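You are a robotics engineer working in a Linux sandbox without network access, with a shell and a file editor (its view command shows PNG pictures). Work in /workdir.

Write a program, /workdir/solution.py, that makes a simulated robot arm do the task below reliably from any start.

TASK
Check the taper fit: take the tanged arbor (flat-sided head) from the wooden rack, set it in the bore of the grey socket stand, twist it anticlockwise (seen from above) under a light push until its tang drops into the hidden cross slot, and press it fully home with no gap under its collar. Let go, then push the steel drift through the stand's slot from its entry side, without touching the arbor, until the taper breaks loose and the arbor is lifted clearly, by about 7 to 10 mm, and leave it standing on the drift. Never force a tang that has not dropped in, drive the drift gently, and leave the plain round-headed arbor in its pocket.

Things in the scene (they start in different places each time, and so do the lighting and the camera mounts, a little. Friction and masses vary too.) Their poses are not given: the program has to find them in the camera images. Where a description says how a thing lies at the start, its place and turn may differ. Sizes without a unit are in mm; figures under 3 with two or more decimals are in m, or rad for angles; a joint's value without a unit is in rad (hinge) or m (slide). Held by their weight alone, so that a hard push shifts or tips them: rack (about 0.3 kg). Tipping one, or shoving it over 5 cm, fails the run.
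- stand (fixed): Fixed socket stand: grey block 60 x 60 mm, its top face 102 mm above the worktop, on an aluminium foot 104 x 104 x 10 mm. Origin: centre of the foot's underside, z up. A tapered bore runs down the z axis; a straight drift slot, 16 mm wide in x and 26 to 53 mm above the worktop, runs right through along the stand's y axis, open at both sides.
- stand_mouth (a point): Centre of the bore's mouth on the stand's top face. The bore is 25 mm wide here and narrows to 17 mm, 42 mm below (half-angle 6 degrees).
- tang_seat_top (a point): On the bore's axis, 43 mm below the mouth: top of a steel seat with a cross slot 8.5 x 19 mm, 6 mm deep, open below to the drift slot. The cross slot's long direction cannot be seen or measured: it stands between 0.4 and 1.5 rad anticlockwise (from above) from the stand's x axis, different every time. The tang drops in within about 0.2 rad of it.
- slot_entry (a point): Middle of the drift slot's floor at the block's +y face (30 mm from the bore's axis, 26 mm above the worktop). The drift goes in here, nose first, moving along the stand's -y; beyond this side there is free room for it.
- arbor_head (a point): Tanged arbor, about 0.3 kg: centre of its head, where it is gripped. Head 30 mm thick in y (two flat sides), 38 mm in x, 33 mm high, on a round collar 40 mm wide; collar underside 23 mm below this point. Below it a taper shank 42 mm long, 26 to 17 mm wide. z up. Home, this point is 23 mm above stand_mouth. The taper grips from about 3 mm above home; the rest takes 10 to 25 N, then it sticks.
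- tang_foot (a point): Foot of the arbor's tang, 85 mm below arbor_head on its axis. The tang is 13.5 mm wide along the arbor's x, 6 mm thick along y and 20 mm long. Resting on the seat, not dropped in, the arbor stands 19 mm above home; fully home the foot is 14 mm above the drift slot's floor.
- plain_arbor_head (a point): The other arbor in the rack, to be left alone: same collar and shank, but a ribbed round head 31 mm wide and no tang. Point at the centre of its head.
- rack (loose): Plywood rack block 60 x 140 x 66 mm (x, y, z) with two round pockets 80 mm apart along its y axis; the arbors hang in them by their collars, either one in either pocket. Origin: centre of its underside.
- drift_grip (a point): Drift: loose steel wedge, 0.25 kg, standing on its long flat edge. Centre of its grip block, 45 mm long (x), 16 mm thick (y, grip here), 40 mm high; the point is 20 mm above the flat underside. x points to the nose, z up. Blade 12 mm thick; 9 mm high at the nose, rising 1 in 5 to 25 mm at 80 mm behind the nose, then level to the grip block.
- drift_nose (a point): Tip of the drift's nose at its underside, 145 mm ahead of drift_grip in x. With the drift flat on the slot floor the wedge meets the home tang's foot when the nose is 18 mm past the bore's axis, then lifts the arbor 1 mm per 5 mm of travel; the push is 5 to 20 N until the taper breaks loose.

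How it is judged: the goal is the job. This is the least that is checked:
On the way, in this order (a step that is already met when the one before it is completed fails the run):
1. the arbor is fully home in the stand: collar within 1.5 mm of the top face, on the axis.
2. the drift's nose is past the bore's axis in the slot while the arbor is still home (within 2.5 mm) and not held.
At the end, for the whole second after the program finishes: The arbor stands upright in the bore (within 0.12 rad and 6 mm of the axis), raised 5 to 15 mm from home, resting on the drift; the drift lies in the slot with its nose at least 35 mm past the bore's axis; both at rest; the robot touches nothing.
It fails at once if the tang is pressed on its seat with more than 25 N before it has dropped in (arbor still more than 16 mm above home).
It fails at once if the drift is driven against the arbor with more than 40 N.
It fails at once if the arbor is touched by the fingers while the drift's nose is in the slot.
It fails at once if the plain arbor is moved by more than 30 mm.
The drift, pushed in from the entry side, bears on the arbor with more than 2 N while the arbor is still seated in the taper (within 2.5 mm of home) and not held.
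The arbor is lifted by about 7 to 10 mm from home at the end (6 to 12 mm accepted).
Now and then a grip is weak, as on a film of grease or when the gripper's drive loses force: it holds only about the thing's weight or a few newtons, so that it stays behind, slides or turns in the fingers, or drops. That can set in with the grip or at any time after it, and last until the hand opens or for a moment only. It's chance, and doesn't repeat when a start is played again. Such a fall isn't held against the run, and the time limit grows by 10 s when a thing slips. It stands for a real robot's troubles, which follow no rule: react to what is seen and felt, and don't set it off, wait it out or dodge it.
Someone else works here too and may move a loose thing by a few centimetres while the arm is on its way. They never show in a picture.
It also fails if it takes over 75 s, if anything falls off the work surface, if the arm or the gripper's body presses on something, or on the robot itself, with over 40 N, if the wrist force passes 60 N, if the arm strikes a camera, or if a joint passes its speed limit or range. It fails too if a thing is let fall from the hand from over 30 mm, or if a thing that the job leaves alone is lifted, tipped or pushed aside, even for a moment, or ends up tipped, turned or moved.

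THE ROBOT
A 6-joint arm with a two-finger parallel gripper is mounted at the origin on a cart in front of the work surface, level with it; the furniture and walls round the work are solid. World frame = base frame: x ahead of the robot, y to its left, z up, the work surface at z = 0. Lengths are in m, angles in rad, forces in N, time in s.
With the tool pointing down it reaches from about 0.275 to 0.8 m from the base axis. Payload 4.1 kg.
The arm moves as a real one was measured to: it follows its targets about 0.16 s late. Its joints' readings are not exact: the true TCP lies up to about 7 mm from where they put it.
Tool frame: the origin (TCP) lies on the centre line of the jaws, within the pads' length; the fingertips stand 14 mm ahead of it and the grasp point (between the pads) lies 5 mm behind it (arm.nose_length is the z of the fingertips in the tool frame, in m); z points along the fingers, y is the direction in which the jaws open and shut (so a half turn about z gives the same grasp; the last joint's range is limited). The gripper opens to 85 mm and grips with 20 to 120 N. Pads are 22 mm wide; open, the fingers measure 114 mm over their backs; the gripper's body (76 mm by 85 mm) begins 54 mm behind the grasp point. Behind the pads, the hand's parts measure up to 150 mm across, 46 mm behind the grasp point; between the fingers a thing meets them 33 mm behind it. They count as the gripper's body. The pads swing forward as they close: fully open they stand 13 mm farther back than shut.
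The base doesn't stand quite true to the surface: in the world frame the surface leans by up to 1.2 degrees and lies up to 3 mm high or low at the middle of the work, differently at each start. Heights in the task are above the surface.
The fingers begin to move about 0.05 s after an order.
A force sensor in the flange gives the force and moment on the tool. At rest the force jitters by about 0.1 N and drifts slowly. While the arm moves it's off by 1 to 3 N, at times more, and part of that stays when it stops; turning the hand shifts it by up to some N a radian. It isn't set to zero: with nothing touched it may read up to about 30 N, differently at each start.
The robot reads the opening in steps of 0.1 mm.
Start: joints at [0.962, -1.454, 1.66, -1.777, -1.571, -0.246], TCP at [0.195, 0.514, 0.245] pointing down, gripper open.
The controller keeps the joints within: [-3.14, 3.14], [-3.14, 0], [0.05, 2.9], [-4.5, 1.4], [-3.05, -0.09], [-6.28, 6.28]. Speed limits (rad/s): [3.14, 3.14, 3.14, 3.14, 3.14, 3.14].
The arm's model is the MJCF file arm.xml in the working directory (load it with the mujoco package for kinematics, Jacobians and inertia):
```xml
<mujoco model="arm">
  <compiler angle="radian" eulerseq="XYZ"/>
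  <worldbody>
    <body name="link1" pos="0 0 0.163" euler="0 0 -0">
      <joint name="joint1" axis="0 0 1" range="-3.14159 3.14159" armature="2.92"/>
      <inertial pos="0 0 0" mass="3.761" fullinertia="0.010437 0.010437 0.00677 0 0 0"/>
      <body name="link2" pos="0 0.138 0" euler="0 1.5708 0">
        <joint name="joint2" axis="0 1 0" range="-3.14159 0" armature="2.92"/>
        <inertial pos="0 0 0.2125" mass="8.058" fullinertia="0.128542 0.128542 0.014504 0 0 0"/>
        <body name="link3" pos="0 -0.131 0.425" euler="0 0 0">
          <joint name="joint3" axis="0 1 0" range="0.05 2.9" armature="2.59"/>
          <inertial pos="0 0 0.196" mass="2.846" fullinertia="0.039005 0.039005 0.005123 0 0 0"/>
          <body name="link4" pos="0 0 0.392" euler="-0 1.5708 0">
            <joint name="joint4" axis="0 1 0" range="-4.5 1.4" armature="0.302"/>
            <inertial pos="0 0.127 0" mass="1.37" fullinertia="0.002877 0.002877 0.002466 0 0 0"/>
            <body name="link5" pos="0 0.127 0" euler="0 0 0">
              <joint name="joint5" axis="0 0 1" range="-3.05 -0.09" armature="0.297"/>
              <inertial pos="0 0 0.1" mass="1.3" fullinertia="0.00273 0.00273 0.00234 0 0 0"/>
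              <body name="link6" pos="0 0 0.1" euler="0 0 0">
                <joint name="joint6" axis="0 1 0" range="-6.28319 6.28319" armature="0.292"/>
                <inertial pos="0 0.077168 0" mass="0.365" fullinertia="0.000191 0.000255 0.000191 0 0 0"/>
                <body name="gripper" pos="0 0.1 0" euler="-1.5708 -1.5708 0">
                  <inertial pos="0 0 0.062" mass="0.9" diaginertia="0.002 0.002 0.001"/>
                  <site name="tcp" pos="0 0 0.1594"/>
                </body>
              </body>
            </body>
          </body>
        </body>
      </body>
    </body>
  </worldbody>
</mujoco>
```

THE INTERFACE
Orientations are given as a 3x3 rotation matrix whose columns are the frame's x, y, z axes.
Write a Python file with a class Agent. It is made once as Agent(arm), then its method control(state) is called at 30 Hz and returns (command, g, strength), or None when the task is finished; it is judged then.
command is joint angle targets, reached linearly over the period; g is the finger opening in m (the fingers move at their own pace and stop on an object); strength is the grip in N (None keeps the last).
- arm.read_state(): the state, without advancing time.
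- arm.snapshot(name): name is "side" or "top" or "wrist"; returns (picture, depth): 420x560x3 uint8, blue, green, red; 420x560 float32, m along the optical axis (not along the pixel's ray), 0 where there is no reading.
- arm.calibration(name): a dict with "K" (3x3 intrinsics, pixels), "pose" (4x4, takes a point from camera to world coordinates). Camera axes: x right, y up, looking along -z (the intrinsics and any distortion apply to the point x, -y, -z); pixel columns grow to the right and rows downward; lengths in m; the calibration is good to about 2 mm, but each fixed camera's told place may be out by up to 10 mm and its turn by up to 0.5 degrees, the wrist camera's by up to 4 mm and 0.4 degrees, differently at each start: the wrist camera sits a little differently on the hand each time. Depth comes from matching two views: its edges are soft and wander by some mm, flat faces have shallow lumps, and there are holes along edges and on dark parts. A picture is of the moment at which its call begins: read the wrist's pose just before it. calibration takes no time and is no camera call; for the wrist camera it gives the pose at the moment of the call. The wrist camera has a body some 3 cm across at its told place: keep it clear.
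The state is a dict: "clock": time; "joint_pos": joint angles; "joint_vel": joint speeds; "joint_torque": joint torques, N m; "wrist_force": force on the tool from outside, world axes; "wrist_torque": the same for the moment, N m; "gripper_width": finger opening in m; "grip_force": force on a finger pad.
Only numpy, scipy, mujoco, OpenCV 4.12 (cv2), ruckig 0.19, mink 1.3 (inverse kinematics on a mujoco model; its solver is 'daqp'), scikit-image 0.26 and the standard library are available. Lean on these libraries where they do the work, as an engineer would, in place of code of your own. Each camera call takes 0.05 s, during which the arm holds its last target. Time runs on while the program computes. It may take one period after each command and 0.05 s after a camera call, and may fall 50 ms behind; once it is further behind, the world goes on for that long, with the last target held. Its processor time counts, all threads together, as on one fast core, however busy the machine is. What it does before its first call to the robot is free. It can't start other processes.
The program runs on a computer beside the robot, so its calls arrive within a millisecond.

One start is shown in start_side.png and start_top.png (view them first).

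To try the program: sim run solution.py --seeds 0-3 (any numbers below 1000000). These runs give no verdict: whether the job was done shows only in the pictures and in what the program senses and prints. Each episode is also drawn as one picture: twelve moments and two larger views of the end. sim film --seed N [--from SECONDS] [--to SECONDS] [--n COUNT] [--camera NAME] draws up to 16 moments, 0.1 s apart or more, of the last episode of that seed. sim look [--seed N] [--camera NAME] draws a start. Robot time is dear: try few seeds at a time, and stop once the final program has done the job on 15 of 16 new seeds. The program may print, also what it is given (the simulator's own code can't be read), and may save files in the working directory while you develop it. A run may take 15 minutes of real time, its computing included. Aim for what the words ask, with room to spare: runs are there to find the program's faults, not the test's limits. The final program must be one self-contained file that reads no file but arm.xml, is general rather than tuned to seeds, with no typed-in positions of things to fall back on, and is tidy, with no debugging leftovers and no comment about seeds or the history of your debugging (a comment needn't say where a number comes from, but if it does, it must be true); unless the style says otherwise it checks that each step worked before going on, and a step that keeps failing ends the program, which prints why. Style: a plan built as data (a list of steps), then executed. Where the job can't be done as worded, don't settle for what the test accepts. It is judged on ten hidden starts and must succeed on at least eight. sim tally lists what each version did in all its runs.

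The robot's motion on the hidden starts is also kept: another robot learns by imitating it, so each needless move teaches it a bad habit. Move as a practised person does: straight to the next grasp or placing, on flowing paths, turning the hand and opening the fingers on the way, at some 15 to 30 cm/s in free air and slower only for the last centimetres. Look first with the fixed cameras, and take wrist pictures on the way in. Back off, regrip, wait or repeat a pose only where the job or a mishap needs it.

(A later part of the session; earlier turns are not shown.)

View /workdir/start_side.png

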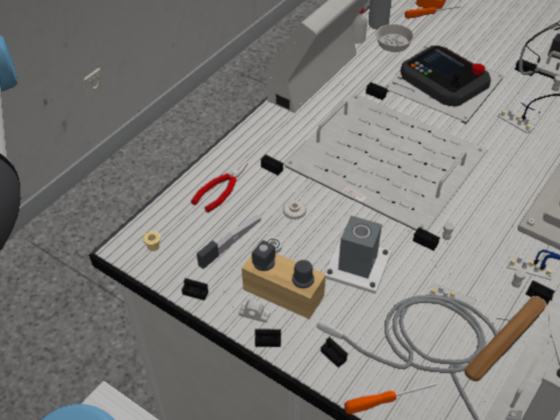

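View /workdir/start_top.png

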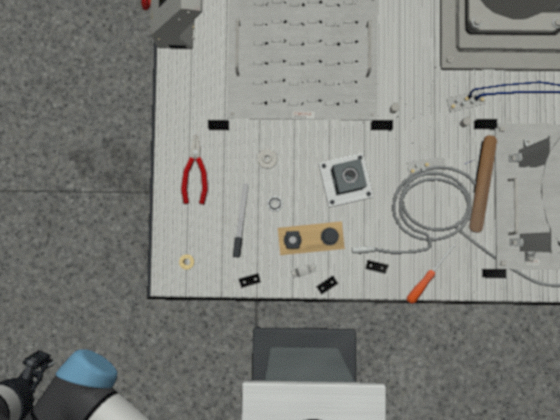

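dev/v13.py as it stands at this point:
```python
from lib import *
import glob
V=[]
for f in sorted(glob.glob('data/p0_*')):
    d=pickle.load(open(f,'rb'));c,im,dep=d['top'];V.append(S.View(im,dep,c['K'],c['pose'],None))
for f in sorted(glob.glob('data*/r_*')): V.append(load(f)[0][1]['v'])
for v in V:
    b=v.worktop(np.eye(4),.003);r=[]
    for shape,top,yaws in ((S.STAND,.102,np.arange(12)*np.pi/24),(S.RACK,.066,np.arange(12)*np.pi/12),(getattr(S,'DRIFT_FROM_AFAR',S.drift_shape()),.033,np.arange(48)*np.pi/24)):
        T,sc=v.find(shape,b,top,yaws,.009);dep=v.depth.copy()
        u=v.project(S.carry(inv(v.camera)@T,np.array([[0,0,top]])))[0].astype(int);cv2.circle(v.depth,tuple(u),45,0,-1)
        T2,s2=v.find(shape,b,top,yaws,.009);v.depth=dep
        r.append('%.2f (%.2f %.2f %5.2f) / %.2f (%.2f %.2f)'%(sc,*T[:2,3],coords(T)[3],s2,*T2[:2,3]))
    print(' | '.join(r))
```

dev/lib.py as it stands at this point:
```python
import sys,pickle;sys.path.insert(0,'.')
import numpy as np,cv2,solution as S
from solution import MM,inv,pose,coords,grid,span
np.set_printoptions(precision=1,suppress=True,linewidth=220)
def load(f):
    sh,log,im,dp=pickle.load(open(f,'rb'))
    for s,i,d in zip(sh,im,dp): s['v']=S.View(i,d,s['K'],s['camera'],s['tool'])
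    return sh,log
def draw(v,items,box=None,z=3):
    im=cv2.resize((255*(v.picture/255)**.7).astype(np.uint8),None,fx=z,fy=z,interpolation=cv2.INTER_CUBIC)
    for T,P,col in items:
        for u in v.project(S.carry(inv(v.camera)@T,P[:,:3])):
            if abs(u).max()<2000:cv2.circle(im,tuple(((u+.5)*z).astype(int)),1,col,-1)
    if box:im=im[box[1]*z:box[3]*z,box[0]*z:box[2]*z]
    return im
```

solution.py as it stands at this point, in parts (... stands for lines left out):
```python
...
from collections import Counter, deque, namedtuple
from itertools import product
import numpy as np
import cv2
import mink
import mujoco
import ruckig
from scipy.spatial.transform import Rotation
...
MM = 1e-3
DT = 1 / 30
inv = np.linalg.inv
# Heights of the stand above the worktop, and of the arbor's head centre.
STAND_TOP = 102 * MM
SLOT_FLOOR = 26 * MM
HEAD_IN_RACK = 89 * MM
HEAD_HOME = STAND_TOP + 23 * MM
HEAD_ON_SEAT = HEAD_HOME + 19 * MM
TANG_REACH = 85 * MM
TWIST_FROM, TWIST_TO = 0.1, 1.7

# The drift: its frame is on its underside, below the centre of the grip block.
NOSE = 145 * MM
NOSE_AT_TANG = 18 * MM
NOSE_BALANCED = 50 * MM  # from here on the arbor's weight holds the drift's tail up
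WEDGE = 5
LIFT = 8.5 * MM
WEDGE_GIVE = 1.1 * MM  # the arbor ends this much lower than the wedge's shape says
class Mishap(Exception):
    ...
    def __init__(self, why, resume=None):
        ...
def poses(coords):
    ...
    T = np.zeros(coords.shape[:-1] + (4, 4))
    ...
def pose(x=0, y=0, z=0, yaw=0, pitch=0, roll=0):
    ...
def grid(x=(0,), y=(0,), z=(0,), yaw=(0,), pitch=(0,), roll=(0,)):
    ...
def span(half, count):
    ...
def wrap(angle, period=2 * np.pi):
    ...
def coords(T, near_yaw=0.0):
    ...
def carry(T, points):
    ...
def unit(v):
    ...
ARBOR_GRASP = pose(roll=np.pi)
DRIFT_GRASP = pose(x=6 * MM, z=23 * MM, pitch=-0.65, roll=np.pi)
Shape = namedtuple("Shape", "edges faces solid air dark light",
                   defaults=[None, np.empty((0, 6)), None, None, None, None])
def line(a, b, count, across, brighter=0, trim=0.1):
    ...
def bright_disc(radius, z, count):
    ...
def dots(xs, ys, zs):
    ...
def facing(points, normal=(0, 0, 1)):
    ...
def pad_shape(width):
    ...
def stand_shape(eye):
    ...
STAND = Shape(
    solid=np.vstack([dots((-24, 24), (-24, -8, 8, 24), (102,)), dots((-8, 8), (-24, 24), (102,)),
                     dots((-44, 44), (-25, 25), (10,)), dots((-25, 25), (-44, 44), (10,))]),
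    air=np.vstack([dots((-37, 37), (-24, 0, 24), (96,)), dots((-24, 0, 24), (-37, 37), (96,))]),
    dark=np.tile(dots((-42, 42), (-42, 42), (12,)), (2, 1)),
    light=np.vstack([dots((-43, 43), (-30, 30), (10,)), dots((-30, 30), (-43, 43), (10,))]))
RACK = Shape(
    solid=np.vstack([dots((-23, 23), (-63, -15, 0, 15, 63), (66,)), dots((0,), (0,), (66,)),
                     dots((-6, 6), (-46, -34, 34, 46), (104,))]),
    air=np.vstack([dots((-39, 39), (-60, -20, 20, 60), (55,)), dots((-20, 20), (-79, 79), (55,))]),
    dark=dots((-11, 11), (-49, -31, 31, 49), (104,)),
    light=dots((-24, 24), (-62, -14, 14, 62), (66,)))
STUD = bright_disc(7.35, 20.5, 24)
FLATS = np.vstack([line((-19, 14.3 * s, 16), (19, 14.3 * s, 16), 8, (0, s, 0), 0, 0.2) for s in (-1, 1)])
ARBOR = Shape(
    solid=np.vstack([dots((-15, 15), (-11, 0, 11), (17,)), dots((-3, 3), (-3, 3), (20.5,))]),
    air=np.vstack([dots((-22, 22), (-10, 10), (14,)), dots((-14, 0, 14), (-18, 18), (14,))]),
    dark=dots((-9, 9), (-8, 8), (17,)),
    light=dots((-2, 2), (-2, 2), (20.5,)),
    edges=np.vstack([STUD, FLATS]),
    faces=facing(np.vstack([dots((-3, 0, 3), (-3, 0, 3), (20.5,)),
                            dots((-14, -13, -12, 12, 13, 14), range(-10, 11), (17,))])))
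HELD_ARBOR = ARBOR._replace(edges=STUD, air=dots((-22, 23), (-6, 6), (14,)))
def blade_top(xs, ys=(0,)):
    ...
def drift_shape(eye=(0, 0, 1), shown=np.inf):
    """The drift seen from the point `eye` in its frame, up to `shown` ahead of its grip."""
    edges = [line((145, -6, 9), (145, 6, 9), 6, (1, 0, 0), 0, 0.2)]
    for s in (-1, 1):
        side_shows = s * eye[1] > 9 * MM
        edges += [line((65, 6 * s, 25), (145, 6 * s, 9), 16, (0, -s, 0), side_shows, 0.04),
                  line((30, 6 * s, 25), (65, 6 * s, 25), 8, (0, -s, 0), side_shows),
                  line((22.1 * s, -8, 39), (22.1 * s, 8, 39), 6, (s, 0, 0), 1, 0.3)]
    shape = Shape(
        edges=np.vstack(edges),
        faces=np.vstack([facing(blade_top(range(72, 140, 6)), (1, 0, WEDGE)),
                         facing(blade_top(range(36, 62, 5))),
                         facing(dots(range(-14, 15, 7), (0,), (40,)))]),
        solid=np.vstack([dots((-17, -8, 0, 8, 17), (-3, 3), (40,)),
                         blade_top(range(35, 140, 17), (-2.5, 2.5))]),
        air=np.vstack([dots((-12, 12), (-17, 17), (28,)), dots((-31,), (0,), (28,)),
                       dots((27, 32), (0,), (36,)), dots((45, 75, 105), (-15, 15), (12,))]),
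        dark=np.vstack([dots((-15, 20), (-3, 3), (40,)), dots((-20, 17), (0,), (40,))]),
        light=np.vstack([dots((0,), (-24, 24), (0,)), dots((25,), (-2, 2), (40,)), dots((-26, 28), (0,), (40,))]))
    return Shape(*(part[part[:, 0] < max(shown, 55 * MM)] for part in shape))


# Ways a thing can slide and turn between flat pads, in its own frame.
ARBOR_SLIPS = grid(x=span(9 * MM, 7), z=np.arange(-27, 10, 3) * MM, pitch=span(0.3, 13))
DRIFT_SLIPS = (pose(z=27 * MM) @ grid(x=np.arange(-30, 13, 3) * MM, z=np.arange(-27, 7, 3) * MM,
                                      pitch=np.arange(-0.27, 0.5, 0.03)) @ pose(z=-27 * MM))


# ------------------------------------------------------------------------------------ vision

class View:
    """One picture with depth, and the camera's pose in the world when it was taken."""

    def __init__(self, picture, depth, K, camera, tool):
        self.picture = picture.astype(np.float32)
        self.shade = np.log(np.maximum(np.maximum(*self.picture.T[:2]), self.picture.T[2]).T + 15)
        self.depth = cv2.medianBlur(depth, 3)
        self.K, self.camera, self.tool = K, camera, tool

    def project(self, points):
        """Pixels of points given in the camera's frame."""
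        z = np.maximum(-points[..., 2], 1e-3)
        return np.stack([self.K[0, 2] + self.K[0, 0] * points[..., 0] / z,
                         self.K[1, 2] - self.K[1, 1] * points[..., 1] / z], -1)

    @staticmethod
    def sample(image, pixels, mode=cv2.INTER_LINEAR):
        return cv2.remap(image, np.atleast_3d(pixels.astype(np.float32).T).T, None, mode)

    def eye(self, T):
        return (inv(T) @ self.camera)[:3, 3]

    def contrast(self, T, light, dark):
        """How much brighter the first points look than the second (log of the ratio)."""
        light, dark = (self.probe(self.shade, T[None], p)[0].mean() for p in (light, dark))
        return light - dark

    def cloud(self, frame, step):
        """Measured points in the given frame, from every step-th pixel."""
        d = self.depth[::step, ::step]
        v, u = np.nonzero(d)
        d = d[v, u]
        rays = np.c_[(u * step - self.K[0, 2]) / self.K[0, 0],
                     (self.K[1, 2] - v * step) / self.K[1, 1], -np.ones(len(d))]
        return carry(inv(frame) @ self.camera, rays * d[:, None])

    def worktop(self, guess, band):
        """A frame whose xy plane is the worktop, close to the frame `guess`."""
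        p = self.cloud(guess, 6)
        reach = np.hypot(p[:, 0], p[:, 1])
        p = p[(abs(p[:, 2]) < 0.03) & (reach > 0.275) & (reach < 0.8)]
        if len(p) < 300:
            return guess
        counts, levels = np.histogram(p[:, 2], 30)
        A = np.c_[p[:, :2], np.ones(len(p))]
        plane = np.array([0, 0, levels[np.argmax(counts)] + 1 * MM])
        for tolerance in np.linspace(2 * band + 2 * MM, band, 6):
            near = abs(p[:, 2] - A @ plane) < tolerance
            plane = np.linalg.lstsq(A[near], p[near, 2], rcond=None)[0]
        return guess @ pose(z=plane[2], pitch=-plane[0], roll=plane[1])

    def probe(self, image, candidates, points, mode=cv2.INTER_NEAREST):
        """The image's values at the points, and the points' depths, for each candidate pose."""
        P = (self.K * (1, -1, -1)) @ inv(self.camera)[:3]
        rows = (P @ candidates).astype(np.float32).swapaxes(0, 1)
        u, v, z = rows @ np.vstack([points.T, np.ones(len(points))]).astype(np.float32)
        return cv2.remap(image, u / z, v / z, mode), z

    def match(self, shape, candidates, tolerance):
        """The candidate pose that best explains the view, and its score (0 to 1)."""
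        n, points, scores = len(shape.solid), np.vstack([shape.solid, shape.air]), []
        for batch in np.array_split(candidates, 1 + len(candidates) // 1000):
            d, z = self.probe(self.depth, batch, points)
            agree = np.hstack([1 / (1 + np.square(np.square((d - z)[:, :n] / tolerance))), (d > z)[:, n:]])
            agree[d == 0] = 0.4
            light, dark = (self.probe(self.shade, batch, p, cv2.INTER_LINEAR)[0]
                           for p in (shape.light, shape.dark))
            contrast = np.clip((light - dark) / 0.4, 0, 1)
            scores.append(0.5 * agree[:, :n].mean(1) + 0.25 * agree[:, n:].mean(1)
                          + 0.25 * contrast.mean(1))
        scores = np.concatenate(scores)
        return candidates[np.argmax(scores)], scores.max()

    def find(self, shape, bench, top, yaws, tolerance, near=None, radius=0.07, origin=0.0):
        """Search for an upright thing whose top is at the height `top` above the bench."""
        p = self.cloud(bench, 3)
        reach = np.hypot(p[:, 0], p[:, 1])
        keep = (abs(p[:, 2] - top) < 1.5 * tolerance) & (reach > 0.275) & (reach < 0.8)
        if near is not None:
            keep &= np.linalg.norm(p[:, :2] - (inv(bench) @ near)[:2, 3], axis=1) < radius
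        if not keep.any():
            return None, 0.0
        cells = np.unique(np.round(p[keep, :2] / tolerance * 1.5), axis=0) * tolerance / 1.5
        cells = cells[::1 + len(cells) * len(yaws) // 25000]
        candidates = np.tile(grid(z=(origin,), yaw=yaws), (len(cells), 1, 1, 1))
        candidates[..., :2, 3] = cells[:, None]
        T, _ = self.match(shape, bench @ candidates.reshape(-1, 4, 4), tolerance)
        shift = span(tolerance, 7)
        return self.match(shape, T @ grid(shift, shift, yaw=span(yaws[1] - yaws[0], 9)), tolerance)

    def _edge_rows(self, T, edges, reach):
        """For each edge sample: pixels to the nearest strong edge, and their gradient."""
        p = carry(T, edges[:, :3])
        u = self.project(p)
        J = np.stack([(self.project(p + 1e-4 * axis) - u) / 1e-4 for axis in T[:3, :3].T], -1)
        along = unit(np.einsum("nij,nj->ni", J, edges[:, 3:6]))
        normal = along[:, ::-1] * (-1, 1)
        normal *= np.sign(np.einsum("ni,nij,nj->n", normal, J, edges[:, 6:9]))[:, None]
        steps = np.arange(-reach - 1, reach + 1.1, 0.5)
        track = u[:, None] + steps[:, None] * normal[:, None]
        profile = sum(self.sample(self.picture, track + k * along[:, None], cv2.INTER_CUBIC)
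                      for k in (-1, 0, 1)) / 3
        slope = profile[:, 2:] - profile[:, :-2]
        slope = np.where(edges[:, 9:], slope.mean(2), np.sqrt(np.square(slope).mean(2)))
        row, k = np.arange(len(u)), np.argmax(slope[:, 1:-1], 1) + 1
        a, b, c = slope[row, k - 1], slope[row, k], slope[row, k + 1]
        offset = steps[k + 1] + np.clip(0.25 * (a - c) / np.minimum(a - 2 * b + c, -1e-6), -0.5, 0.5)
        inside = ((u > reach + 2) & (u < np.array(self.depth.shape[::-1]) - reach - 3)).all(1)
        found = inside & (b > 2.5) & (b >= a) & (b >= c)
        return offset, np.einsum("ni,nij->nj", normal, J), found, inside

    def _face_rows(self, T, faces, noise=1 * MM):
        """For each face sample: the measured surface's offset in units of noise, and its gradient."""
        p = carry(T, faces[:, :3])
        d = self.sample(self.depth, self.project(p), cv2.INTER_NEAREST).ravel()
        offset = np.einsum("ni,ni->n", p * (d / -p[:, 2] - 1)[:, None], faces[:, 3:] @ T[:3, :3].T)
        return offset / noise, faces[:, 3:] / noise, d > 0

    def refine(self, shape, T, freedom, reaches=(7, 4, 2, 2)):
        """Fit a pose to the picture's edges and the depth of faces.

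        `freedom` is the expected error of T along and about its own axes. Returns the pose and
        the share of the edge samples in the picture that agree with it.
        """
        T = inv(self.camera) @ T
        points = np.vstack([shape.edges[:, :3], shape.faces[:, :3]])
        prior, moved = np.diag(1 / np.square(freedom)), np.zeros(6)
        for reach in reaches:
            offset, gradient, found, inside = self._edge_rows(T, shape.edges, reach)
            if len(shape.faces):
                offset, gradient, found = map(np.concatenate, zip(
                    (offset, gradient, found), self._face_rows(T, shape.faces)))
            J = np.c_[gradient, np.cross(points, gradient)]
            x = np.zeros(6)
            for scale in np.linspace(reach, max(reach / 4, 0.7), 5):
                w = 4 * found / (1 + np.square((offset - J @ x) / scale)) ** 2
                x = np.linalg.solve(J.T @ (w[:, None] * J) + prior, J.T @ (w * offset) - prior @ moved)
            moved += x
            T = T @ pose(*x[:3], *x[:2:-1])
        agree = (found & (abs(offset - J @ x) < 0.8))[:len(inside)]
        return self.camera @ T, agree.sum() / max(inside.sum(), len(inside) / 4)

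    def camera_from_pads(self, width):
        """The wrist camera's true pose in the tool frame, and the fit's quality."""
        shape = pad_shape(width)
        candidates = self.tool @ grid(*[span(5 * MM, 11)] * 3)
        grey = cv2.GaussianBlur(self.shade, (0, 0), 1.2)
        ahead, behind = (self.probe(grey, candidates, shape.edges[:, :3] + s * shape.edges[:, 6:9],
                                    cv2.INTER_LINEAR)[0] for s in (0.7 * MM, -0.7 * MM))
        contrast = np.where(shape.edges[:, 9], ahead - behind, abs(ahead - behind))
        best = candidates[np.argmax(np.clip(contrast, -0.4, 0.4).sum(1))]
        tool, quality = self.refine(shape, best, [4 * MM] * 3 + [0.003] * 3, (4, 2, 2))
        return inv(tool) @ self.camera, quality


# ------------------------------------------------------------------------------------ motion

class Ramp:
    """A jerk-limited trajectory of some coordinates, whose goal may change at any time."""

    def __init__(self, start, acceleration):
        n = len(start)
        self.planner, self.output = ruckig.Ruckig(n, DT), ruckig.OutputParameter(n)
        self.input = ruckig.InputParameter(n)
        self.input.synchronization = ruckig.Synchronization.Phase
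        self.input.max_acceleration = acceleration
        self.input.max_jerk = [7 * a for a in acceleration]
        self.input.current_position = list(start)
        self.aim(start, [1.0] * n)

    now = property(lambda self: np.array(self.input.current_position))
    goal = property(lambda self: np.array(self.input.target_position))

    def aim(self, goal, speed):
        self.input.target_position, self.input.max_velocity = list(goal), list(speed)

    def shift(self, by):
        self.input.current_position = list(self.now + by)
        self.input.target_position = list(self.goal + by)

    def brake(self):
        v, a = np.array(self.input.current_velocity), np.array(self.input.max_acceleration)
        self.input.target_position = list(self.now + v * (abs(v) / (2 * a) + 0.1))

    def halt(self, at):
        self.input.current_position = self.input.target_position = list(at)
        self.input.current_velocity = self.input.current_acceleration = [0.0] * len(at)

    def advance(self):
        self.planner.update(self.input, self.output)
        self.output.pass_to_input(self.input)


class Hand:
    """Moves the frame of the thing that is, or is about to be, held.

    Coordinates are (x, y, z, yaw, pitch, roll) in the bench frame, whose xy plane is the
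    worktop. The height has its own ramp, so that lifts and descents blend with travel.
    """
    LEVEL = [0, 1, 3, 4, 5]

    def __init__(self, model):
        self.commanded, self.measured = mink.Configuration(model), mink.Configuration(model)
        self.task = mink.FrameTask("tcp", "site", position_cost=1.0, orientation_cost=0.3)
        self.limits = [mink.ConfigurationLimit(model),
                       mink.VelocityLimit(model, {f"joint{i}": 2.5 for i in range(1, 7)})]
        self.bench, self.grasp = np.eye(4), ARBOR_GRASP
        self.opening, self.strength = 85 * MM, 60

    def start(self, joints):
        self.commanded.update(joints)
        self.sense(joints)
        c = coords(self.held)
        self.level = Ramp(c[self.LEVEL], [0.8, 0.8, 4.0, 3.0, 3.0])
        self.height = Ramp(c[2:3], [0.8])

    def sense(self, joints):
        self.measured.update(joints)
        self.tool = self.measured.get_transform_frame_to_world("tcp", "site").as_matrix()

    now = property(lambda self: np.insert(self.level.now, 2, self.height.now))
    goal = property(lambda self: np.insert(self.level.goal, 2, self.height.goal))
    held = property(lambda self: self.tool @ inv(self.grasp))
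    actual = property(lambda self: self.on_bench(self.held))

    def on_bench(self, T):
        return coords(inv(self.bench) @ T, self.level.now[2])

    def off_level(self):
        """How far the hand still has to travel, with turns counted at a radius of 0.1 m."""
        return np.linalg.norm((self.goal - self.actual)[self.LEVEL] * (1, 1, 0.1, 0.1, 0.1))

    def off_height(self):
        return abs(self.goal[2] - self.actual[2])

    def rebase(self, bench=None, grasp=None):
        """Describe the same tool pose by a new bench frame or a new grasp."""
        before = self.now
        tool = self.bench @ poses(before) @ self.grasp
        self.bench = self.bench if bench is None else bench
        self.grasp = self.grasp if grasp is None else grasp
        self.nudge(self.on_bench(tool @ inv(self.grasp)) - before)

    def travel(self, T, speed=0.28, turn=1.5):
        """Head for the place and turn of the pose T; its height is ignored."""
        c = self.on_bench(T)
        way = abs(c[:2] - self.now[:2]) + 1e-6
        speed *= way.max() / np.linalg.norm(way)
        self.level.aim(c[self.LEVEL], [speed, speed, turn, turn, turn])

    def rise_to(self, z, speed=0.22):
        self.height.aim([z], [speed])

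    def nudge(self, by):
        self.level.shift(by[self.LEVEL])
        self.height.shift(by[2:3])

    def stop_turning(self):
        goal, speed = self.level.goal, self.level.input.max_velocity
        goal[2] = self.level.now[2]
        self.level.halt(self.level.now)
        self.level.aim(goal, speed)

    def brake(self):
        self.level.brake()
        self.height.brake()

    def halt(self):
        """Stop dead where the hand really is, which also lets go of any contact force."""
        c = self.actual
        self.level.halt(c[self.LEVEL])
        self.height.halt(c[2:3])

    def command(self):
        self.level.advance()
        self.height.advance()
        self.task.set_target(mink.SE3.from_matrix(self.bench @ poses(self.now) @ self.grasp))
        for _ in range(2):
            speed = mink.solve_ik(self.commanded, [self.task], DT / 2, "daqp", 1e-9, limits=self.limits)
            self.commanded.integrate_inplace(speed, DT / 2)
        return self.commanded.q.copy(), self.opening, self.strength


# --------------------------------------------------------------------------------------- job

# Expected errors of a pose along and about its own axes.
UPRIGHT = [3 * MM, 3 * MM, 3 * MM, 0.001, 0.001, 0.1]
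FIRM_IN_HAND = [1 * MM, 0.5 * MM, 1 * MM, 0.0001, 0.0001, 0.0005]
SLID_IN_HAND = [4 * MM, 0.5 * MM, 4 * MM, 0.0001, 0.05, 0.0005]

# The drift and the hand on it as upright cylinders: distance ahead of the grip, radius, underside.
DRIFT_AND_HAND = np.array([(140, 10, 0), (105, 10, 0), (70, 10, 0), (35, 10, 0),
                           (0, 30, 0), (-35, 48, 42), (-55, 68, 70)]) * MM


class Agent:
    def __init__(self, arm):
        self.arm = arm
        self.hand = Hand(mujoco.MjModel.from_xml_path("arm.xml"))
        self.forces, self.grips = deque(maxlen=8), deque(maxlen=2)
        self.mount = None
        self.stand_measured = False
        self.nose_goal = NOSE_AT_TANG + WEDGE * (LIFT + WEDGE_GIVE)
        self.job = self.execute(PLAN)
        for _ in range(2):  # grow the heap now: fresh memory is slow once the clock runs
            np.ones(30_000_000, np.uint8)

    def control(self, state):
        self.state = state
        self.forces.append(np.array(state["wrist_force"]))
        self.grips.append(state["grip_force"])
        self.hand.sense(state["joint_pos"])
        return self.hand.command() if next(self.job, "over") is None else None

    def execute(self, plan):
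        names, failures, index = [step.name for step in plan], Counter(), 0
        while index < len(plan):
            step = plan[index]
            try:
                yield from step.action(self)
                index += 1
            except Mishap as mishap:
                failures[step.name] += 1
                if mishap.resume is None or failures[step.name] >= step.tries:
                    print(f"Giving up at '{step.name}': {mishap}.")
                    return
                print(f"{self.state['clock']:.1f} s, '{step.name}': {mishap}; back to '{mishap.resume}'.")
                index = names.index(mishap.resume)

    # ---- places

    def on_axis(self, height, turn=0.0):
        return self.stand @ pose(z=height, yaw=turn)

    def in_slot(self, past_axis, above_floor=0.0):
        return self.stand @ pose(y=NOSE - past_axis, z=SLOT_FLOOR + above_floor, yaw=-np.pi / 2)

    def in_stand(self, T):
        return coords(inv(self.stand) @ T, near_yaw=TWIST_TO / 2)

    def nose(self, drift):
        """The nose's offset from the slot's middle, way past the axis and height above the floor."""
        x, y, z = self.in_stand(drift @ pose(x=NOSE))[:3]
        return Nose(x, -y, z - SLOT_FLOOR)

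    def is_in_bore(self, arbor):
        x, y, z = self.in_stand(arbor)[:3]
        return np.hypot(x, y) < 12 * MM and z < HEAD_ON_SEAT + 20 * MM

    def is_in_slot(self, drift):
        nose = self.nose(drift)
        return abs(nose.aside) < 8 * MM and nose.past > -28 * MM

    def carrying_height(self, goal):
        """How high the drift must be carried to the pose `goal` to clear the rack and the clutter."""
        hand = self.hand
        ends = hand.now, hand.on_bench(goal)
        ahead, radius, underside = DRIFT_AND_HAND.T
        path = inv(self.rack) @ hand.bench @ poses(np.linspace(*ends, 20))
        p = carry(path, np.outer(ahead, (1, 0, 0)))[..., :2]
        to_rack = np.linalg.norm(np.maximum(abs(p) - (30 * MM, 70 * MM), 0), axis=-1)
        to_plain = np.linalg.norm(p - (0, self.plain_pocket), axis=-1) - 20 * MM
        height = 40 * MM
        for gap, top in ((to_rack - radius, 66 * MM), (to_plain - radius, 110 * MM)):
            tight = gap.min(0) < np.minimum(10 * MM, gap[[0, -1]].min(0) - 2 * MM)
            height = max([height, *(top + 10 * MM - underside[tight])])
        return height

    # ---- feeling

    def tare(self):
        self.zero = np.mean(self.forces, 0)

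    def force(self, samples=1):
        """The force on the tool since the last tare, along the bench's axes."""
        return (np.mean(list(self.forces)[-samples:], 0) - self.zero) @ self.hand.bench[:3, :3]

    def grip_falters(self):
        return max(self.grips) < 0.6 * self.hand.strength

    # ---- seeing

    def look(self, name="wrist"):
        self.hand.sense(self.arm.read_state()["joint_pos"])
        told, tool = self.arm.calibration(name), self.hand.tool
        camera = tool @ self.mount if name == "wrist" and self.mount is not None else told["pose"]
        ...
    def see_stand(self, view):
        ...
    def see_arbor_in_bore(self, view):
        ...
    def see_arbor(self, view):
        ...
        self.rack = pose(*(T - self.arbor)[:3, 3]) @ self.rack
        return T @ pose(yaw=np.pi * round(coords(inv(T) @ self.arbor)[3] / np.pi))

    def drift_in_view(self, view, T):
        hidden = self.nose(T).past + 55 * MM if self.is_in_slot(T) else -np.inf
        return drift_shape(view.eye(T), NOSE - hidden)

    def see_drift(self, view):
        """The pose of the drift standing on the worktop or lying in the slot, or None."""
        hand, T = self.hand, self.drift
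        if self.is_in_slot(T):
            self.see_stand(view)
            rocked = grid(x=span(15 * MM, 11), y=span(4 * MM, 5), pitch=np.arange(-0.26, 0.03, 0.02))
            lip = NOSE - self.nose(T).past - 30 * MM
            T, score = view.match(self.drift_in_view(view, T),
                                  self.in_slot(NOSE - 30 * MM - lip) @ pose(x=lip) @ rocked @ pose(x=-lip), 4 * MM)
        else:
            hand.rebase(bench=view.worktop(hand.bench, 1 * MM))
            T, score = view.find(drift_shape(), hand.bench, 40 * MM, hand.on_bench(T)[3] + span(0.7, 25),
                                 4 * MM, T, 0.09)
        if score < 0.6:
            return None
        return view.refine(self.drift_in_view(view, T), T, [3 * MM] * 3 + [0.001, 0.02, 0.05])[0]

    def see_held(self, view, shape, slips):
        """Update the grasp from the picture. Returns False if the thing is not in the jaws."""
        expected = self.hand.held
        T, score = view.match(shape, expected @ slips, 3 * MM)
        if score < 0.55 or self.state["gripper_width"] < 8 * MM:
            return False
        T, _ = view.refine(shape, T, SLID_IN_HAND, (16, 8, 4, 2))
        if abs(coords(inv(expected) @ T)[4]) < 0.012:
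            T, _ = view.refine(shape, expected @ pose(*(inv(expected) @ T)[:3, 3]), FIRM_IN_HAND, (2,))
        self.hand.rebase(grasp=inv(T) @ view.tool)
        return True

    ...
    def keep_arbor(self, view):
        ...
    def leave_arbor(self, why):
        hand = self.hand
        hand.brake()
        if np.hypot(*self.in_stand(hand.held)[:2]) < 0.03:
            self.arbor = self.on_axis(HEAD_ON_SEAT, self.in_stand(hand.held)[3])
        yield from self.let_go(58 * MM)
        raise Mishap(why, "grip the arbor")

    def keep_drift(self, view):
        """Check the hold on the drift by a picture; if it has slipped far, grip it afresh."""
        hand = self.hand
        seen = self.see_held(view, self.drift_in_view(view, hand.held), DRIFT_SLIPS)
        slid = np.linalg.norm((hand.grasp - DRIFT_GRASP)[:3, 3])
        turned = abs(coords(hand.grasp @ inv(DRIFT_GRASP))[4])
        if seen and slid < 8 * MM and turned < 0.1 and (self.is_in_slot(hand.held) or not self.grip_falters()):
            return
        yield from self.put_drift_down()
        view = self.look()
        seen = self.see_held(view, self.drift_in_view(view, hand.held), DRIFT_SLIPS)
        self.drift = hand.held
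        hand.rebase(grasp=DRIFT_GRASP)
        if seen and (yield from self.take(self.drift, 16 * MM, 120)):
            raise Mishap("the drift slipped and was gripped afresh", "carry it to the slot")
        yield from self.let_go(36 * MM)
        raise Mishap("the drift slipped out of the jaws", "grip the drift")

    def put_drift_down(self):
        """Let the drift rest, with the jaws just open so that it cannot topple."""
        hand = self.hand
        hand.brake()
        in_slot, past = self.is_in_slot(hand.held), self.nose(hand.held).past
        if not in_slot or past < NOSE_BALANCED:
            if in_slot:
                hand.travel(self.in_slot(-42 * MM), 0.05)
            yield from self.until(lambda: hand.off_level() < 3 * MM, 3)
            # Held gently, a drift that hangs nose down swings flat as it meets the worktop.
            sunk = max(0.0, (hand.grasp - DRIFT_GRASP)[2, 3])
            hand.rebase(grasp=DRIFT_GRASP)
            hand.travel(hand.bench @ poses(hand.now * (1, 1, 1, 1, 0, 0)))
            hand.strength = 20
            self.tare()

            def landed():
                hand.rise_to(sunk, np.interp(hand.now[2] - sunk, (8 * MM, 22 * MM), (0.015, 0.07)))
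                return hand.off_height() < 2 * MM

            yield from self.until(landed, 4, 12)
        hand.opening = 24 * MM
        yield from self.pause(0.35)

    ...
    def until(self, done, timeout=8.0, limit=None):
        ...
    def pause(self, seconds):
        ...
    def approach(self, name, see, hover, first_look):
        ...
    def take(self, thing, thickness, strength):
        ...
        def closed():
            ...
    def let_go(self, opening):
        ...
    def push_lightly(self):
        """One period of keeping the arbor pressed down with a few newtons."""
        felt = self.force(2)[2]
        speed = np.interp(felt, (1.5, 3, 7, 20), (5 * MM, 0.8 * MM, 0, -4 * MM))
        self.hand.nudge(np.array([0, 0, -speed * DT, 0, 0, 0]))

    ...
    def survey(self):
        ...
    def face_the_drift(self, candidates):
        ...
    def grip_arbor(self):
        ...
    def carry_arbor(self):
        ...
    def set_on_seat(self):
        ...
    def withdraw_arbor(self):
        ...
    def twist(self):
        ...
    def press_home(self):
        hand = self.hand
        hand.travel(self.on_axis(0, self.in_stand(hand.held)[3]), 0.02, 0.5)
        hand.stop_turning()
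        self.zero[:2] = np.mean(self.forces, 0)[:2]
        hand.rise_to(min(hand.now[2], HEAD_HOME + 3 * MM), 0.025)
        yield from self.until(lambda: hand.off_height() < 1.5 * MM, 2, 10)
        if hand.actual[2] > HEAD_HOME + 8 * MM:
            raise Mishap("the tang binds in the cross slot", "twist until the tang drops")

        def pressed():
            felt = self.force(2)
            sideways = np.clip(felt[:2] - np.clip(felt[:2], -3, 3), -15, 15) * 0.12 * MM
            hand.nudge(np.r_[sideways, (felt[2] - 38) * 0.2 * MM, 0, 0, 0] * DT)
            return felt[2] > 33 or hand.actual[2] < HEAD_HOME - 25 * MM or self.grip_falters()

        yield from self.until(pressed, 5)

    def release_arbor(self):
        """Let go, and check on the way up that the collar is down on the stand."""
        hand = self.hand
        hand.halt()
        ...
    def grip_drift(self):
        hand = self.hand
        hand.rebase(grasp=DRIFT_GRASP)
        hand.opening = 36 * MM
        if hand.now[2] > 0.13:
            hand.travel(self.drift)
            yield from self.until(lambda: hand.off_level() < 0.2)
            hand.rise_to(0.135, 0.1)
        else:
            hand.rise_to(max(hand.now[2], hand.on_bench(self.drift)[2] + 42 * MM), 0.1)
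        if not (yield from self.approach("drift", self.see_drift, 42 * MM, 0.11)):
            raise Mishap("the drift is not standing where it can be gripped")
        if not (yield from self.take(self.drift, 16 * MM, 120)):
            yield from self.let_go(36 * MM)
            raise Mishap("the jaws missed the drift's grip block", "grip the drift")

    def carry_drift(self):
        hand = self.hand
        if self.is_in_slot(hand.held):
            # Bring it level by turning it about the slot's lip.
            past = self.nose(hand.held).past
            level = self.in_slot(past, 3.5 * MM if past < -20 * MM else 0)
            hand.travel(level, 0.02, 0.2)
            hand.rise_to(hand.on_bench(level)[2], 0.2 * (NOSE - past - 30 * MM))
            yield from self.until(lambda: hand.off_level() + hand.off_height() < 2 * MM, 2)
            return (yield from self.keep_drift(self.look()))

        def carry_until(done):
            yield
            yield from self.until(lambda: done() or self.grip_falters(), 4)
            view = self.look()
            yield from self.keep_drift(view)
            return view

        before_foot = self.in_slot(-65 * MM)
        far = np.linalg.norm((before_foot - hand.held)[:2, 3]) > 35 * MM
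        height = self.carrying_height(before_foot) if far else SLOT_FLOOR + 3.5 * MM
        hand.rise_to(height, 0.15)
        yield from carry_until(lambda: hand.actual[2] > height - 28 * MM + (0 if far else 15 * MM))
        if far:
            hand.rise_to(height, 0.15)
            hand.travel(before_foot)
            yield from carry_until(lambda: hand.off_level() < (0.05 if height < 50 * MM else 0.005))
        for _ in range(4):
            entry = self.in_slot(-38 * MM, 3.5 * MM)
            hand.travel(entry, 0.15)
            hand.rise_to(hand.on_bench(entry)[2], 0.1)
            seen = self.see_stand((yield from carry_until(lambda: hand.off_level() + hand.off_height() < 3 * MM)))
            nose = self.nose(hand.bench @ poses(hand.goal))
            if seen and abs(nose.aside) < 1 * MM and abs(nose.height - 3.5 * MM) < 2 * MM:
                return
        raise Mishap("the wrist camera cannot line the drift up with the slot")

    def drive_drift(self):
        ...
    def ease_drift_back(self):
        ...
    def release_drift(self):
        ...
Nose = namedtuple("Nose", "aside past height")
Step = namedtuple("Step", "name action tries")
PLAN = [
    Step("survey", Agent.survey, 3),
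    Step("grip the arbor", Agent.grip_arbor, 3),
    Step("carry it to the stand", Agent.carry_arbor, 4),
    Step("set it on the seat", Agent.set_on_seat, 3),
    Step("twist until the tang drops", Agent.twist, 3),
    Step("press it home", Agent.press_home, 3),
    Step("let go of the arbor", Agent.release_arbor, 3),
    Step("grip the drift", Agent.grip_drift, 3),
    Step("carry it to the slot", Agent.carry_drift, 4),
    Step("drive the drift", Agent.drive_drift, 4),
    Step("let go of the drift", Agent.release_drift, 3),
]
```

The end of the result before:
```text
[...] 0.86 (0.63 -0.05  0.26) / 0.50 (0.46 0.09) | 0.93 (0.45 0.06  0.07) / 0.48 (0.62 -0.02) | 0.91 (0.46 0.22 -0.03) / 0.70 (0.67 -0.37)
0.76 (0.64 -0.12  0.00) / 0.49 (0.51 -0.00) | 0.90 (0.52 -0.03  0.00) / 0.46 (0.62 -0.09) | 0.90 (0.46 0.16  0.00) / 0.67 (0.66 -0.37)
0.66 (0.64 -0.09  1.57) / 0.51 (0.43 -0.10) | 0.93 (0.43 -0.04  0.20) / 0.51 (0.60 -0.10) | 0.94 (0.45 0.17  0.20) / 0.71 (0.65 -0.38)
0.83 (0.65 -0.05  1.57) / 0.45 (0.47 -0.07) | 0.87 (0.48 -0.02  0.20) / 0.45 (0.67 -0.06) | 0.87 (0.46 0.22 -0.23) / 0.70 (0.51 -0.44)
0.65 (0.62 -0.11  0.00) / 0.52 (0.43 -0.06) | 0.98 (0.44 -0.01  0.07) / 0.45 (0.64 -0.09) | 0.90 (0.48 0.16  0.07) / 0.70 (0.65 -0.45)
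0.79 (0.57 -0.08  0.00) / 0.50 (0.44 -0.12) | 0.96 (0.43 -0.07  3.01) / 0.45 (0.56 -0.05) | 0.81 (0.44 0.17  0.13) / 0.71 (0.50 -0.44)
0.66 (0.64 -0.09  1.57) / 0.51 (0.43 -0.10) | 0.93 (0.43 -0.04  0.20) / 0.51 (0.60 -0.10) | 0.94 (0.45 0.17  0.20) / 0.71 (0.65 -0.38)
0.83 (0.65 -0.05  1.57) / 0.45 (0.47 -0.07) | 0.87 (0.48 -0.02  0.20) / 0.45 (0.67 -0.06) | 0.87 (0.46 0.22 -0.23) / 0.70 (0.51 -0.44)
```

```bash
cd /workdir; python - <<'E'
s=open('solution.py').read()
def sub(a,b,new):
    global s
    i=s.index(a);j=s.index(b,i);s=s[:i]+new+s[j:]
def rep(a,b):
    global s
    assert a in s,a
    s=s.replace(a,b)
rep('''    def match(self, shape, candidates, tolerance):
        """The candidate pose that best explains the view, and its score (0 to 1)."""''','''    def scores(self, shape, candidates, tolerance):
        """How well each candidate pose explains the view, from 0 to 1."""''')
rep('''        scores = np.concatenate(scores)
        return''','''        return np.concatenate(scores)

    def match(self, shape, candidates, tolerance):
        """The best of the candidate poses, and its score."""
        scores = self.scores(shape, candidates, tolerance)
        return''')
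sub('        cells = np.unique(','    def _edge_rows','''        size = tolerance / 1.5
        cells = np.unique(np.round(p[keep, :2] / size), axis=0) * size
        turned = bench @ grid(z=(origin,), yaw=yaws)
        best, score = np.empty((len(cells), 4, 4)), np.empty(len(cells))
        for batch in np.array_split(np.arange(len(cells)), 1 + len(cells) // 100):
            candidates = np.tile(turned, (len(batch), 1, 1, 1))
            candidates[..., :3, 3] += (cells[batch] @ bench[:3, :2].T)[:, None]
            scores = self.scores(shape, candidates.reshape(-1, 4, 4), tolerance).reshape(len(batch), -1)
            best[batch], score[batch] = candidates[np.arange(len(batch)), scores.argmax(1)], scores.max(1)
        shift, found = span(1.4 * tolerance, 9), []
        nearby = grid(shift, shift, yaw=span(yaws[1] - yaws[0], 9))
        for _ in range(4):
            peak = np.argmax(score)
            found.append(self.match(shape, best[peak] @ nearby, tolerance))
            score[np.linalg.norm(cells - cells[peak], axis=1) < 2 * tolerance] = 0
        return max(found, key=lambda result: result[1])

''')
rep('''DRIFT_SLIPS = (pose''','''DRIFT_RESTS = grid(x=span(16 * MM, 9), y=span(4 * MM, 3), z=np.arange(-28, 21, 4) * MM, pitch=span(0.28, 15))
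DRIFT_SLIPS = (pose''')
rep("# Ways a thing can slide and turn between flat pads, in its own frame.","# Ways a thing can slide and turn between flat pads, or settle when let go, in its own frame.")
sub('    def see_drift(','    def see_held(','''    def see_drift(self, view):
        """The pose of the drift, standing on the worktop or resting on something, or None."""
        hand, expected = self.hand, self.drift
        T, score = None, 0.0
        if self.is_in_slot(expected):
            self.see_stand(view)
        else:
            hand.rebase(bench=view.worktop(hand.bench, 1 * MM))
            T, score = view.find(drift_shape(), hand.bench, 40 * MM,
                                 hand.on_bench(expected)[3] + span(1.0, 33), 4 * MM, expected, 0.09)
        if score < 0.8 and np.linalg.norm((expected - hand.held)[:2, 3]) < 0.02:
            resting = view.match(self.drift_in_view(view, expected), expected @ DRIFT_RESTS, 4 * MM)
            T, score = max((T, score), resting, key=lambda result: result[1])
        if score < 0.62:
            return None
        return view.refine(self.drift_in_view(view, T), T, [3 * MM] * 3 + [0.001, 0.03, 0.03], (12, 7, 4, 2))[0]

''')
sub('        yield from self.put_drift_down()\n','    def put_drift_down','''        hand.brake()
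        self.drift = hand.held
        if seen and (yield from self.put_drift_down()):
            hand.rebase(grasp=DRIFT_GRASP)
            self.drift = hand.held
            resting = self.see_drift(self.look())
            if resting is not None and (yield from self.take(resting, 16 * MM, 120)):
                raise Mishap("the drift slipped and was gripped afresh", "carry it to the slot")
        self.drift = hand.bench @ poses(hand.on_bench(self.drift) * (1, 1, 0, 1, 0, 0))
        yield from self.let_go(36 * MM)
        raise Mishap("the drift slipped out of the jaws", "grip the drift")

''')
rep('''        """Let the drift rest, with the jaws just open so that it cannot topple."""
        hand = self.hand
        hand.brake()
''','''        """Let the drift rest, with the jaws just open so that it cannot topple. False if it fell."""
        hand = self.hand
''')
rep("            yield from self.until(lambda: hand.off_level() < 3 * MM, 3)\n            # Held","            yield from self.until(lambda: hand.off_level() < 3 * MM or self.jaws_empty(), 3)\n            # Held")
rep('''                return hand.off_height() < 2 * MM

            yield from self.until(landed, 4, 12)
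        hand.opening = 24 * MM
        yield from self.pause(0.35)
''','''                return hand.off_height() < 2 * MM or self.jaws_empty()

            yield from self.until(landed, 4, 12)
        if self.jaws_empty():
            hand.brake()
            return False
        hand.opening = 24 * MM
        yield from self.pause(0.35)
        return True
''')
rep('''        if score < 0.55 or self.state["gripper_width"] < 8 * MM:''','''        if score < 0.55 or self.jaws_empty():''')
rep('''    # ---- seeing''','''    def jaws_empty(self):
        return self.state["gripper_width"] < 9 * MM

    # ---- seeing''')
sub('        if hand.now[2] > 0.13:','        if not (yield from self.approach("drift"','''        if hand.now[2] < 0.135:
            # After a mishap: go up to where the whole drift shows.
            hand.rise_to(0.11)
            yield from self.until(lambda: hand.off_height() < 25 * MM)
        else:
            hand.travel(self.drift)
            yield from self.until(lambda: hand.off_level() < 0.2)
            hand.rise_to(0.135, 0.1)
''')
rep('''self.see_drift, 42 * MM, 0.11)''','''self.see_drift, 42 * MM, 0.035)''')
sub('            felt = self.force(2)\n            sideways','        yield from self.until(pressed','''            # The arm flexes sideways under the push; giving way keeps the taper from binding.
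            felt = self.force(2)
            sideways = np.clip(felt[:2] - np.clip(felt[:2], -2, 2), -12, 12) * 0.35 * MM
            hand.nudge(np.r_[sideways, (felt[2] - PRESS - 5) * 0.2 * MM, 0, 0, 0] * DT)
            return felt[2] > PRESS or hand.actual[2] < HEAD_HOME - 25 * MM or self.grip_falters()

''')
rep("TWIST_FROM, TWIST_TO = 0.1, 1.7\n","TWIST_FROM, TWIST_TO = 0.1, 1.7\nPRESS = 38  # N\n")
open('solution.py','w').write(s)
E
python dev/v13.py; cat > dev/v14.py <<'E'
from lib import *
import time,glob
a=S.Agent(None);a.hand.start(np.array([0.962, -1.454, 1.66, -1.777, -1.571, -0.246]));a.state={'gripper_width':.02}
for f in sorted(glob.glob('data*/r_*')):
  sh,log=load(f)
  for s in sh:
    if 'grip_drift/app' in s['tag'] or s['tag'].endswith('keep_drift'):
        v=s['v'];a.stand=s['stand'];a.stand_measured=True;a.hand.bench=s['bench'];a.hand.grasp=S.DRIFT_GRASP;a.hand.tool=v.tool;a.drift=a.hand.held if 'keep' in s['tag'] else s['drift']
        t=time.process_time();T=a.see_drift(v);t=time.process_time()-t
        print(f[-11:],'%.1f'%s['t'],s['tag'][-10:],'off %.0f'%(1e3*np.linalg.norm((a.drift-a.hand.held)[:2,3])),None if T is None else (a.hand.on_bench(T)*1e3,round(v.match(a.drift_in_view(v,T),T[None],.004)[1],2)),round(t,3))
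E
python dev/v14.py
```

```text
0.82 (0.64 -0.12 -0.10) / 0.47 (0.53 -0.00) | 0.94 (0.52 -0.03  0.07) / 0.51 (0.69 -0.12) | 0.91 (0.46 0.16  0.00) / 0.69 (0.68 -0.38)
0.87 (0.63 -0.05  0.23) / 0.51 (0.44 0.08) | 0.91 (0.45 0.06  0.07) / 0.49 (0.63 -0.02) | 0.90 (0.46 0.21  0.00) / 0.76 (0.68 -0.37)
0.84 (0.63 -0.09  0.10) / 0.53 (0.43 -0.10) | 0.97 (0.43 -0.04  0.26) / 0.50 (0.44 -0.51) | 0.95 (0.44 0.18  0.13) / 0.73 (0.41 -0.40)
0.66 (0.60 -0.12  0.26) / 0.50 (0.47 -0.05) | 0.90 (0.49 -0.08  0.07) / 0.51 (0.58 -0.13) | 0.87 (0.44 0.20 -0.39) / 0.74 (0.68 -0.37)
0.83 (0.57 -0.08  1.54) / 0.49 (0.44 -0.11) | 0.91 (0.43 -0.08  3.01) / 0.48 (0.54 -0.07) | 0.89 (0.44 0.17  0.16) / 0.75 (0.66 -0.45)
0.70 (0.63 -0.11  0.00) / 0.52 (0.43 -0.06) | 0.97 (0.44 -0.01  0.07) / 0.48 (0.60 -0.14) | 0.89 (0.47 0.16  0.07) / 0.74 (0.64 -0.37)
0.70 (0.63 -0.11  0.00) / 0.52 (0.43 -0.06) | 0.98 (0.44 -0.01  0.07) / 0.47 (0.58 -0.13) | 0.89 (0.48 0.16  0.07) / 0.74 (0.64 -0.37)
0.86 (0.63 -0.05  0.26) / 0.53 (0.44 0.09) | 0.93 (0.45 0.06  0.07) / 0.50 (0.62 -0.02) | 0.91 (0.46 0.22 -0.03) / 0.72 (0.66 -0.44)
0.73 (0.64 -0.12  0.00) / 0.49 (0.51 -0.00) | 0.90 (0.52 -0.03  0.07) / 0.48 (0.62 -0.11) | 0.89 (0.46 0.16  0.03) / 0.68 (0.41 -0.38)
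0.84 (0.63 -0.09  0.10) / 0.51 (0.43 -0.10) | 0.93 (0.43 -0.04  0.20) / 0.51 (0.60 -0.10) | 0.92 (0.45 0.17  0.16) / 0.72 (0.67 -0.38)
0.83 (0.65 -0.05  1.57) / 0.46 (0.51 -0.05) | 0.87 (0.48 -0.02  0.13) / 0.48 (0.68 -0.08) | 0.87 (0.46 0.22 -0.23) / 0.71 (0.61 -0.38)
0.70 (0.63 -0.11  0.00) / 0.52 (0.43 -0.06) | 0.98 (0.44 -0.01  0.07) / 0.47 (0.58 -0.13) | 0.89 (0.48 0.16  0.07) / 0.74 (0.64 -0.37)
0.80 (0.57 -0.08  0.00) / 0.49 (0.44 -0.12) | 0.96 (0.43 -0.08  3.01) / 0.51 (0.56 -0.12) | 0.80 (0.44 0.17  0.16) / 0.74 (0.55 -0.36)
0.84 (0.63 -0.09  0.10) / 0.51 (0.43 -0.10) | 0.93 (0.43 -0.04  0.20) / 0.51 (0.60 -0.10) | 0.92 (0.45 0.17  0.16) / 0.72 (0.67 -0.38)
0.83 (0.65 -0.05  1.57) / 0.46 (0.51 -0.05) | 0.87 (0.48 -0.02  0.13) / 0.48 (0.68 -0.08) | 0.87 (0.46 0.22 -0.23) / 0.71 (0.61 -0.38)
_135792.pkl 16.2 t/approach off 99 (array([483.7, 151.8,   0.5,  59.8,   2.8,   0. ]), np.float32(0.75)) 0.025
_135792.pkl 16.8 t/approach off 8 (array([483.5, 152. ,   0.3,  56.6,  -0.8,  -0. ]), np.float32(0.99)) 0.025
_135792.pkl 21.2 keep_drift off 0 (array([484.8, 151.9,   0.5,  58.2,  -1.5,   0. ]), np.float32(0.87)) 0.032
_135792.pkl 26.6 keep_drift off 0 (array([  641.4,     1.2,     4.6, -1680.2,  -219.4,    -2.9]), np.float32(0.77)) 0.023
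_135792.pkl 29.2 keep_drift off 0 (array([  640.8,     3.3,     5.2, -1669.3,  -201.3,    -1. ]), np.float32(0.83)) 0.023
r_14949.pkl 15.4 t/approach off 102 None 0.013
r_14949.pkl 15.8 t/approach off 23 (array([465.1, 195.8,   0.2,  -6.3,   2.9,   0.1]), np.float32(1.0)) 0.022
r_14949.pkl 15.8 t/approach off 10 (array([465.1, 195.9,   0.5,   1.2,   3.4,   0. ]), np.float32(0.95)) 0.02
r_14949.pkl 20.3 keep_drift off 0 None 0.022
r_14949.pkl 20.4 t/approach off 0 None 0.022
r_14949.pkl 20.5 t/approach off 0 None 0.022
r_14949.pkl 20.6 t/approach off 0 None 0.022
r_14949.pkl 20.7 t/approach off 0 None 0.027
r_14949.pkl 20.8 t/approach off 0 None 0.026
r_14949.pkl 20.9 t/approach off 0 None 0.028
/r_4559.pkl 17.5 t/approach off 100 (array([471.9, 148.4,   0.5, -13.8,   7.5,  -0.2]), np.float32(0.74)) 0.019
/r_4559.pkl 18.0 t/approach off 4 (array([469.5, 148.5,   0.4, -22.8,  -0.2,  -0.1]), np.float32(0.96)) 0.025
/r_4559.pkl 29.5 keep_drift off 0 (array([  650.5,    66.9,     0.3, -1673. ,     4.4,    -0.7]), np.float32(0.78)) 0.021
r_53342.pkl 12.9 t/approach off 104 (array([435.4, 204.3,   0.3, 137.4,   1.9,  -0. ]), np.float32(0.77)) 0.025
r_53342.pkl 13.5 t/approach off 7 (array([435. , 203.9,   0.2, 136.6,  -0. ,  -0. ]), np.float32(1.0)) 0.025
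r_53342.pkl 18.4 keep_drift off 0 (array([ 539.3,  157.6,    2.3, -902.1,  -77.8,   -8.2]), np.float32(0.76)) 0.036
r_55432.pkl 15.8 t/approach off 91 None 0.015
r_55432.pkl 16.1 t/approach off 25 (array([ 464.8,  217.7,    0.5, -212.7,    1.1,    0. ]), np.float32(1.0)) 0.025
r_55432.pkl 16.2 t/approach off 8 (array([ 464.9,  218. ,    0.4, -214.3,   -0.3,   -0. ]), np.float32(1.0)) 0.024
r_55432.pkl 21.6 keep_drift off 0 (array([  667.3,   158.9,    20.6, -1642.8,   118. ,   -14. ]), np.float32(0.79)) 0.035
r_55432.pkl 21.7 t/approach off 0 (array([  667.3,   159. ,    20.6, -1642. ,   117.7,   -14. ]), np.float32(0.82)) 0.035
r_55432.pkl 21.8 t/approach off 0 (array([  667.3,   158.8,    20.3, -1642.4,   116.2,   -14. ]), np.float32(0.8)) 0.044
r_55432.pkl 21.9 t/approach off 0 (array([  667.3,   158.9,    20.4, -1642.5,   117. ,   -14.1]), np.float32(0.82)) 0.035
r_55432.pkl 22.0 t/approach off 0 (array([  667.3,   159. ,    20.7, -1642.5,   118.3,   -14.2]), np.float32(0.8)) 0.036
r_55432.pkl 22.1 t/approach off 0 (array([  667.3,   158.7,    20.1, -1642. ,   115.9,   -13.8]), np.float32(0.8)) 0.037
r_55432.pkl 22.1 t/approach off 0 (array([  667.3,   158.8,    20.4, -1642.3,   116.5,   -13.8]), np.float32(0.83)) 0.04
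_135792.pkl 14.4 t/approach off 55 (array([483.2, 151.7,   0.1,  59.2,  -5.1,  -0. ]), np.float32(0.63)) 0.025
_135792.pkl 14.7 t/approach off 5 (array([483.3, 152. ,   0.4,  56.9,  -2.6,  -0. ]), np.float32(1.0)) 0.029
r_23018.pkl 15.2 t/approach off 59 None 0.015
r_23018.pkl 15.5 t/approach off 9 (array([440.1, 169.4,   0.3,  88.5,   1.3,  -0. ]), np.float32(1.0)) 0.028
r_23018.pkl 15.8 t/approach off 8 (array([440. , 169.5,   0.3,  86.9,   1.8,  -0. ]), np.float32(1.0)) 0.02
r_53342.pkl 13.0 t/approach off 50 None 0.015
r_53342.pkl 13.3 t/approach off 6 (array([434.9, 203.8,   0.4, 138.1,  -0.4,   0. ]), np.float32(0.85)) 0.025
r_53342.pkl 13.9 t/approach off 7 (array([435.2, 203.5,   0.3, 138.7,  -0.7,  -0. ]), np.float32(1.0)) 0.031
r_55432.pkl 15.8 t/approach off 51 (array([ 464.5,  217.7,    0.4, -212.7,    1.5,   -0. ]), np.float32(0.93)) 0.023
r_55432.pkl 16.3 t/approach off 4 (array([ 465. ,  217.9,    0.5, -214.3,   -0.2,   -0. ]), np.float32(1.0)) 0.022
```

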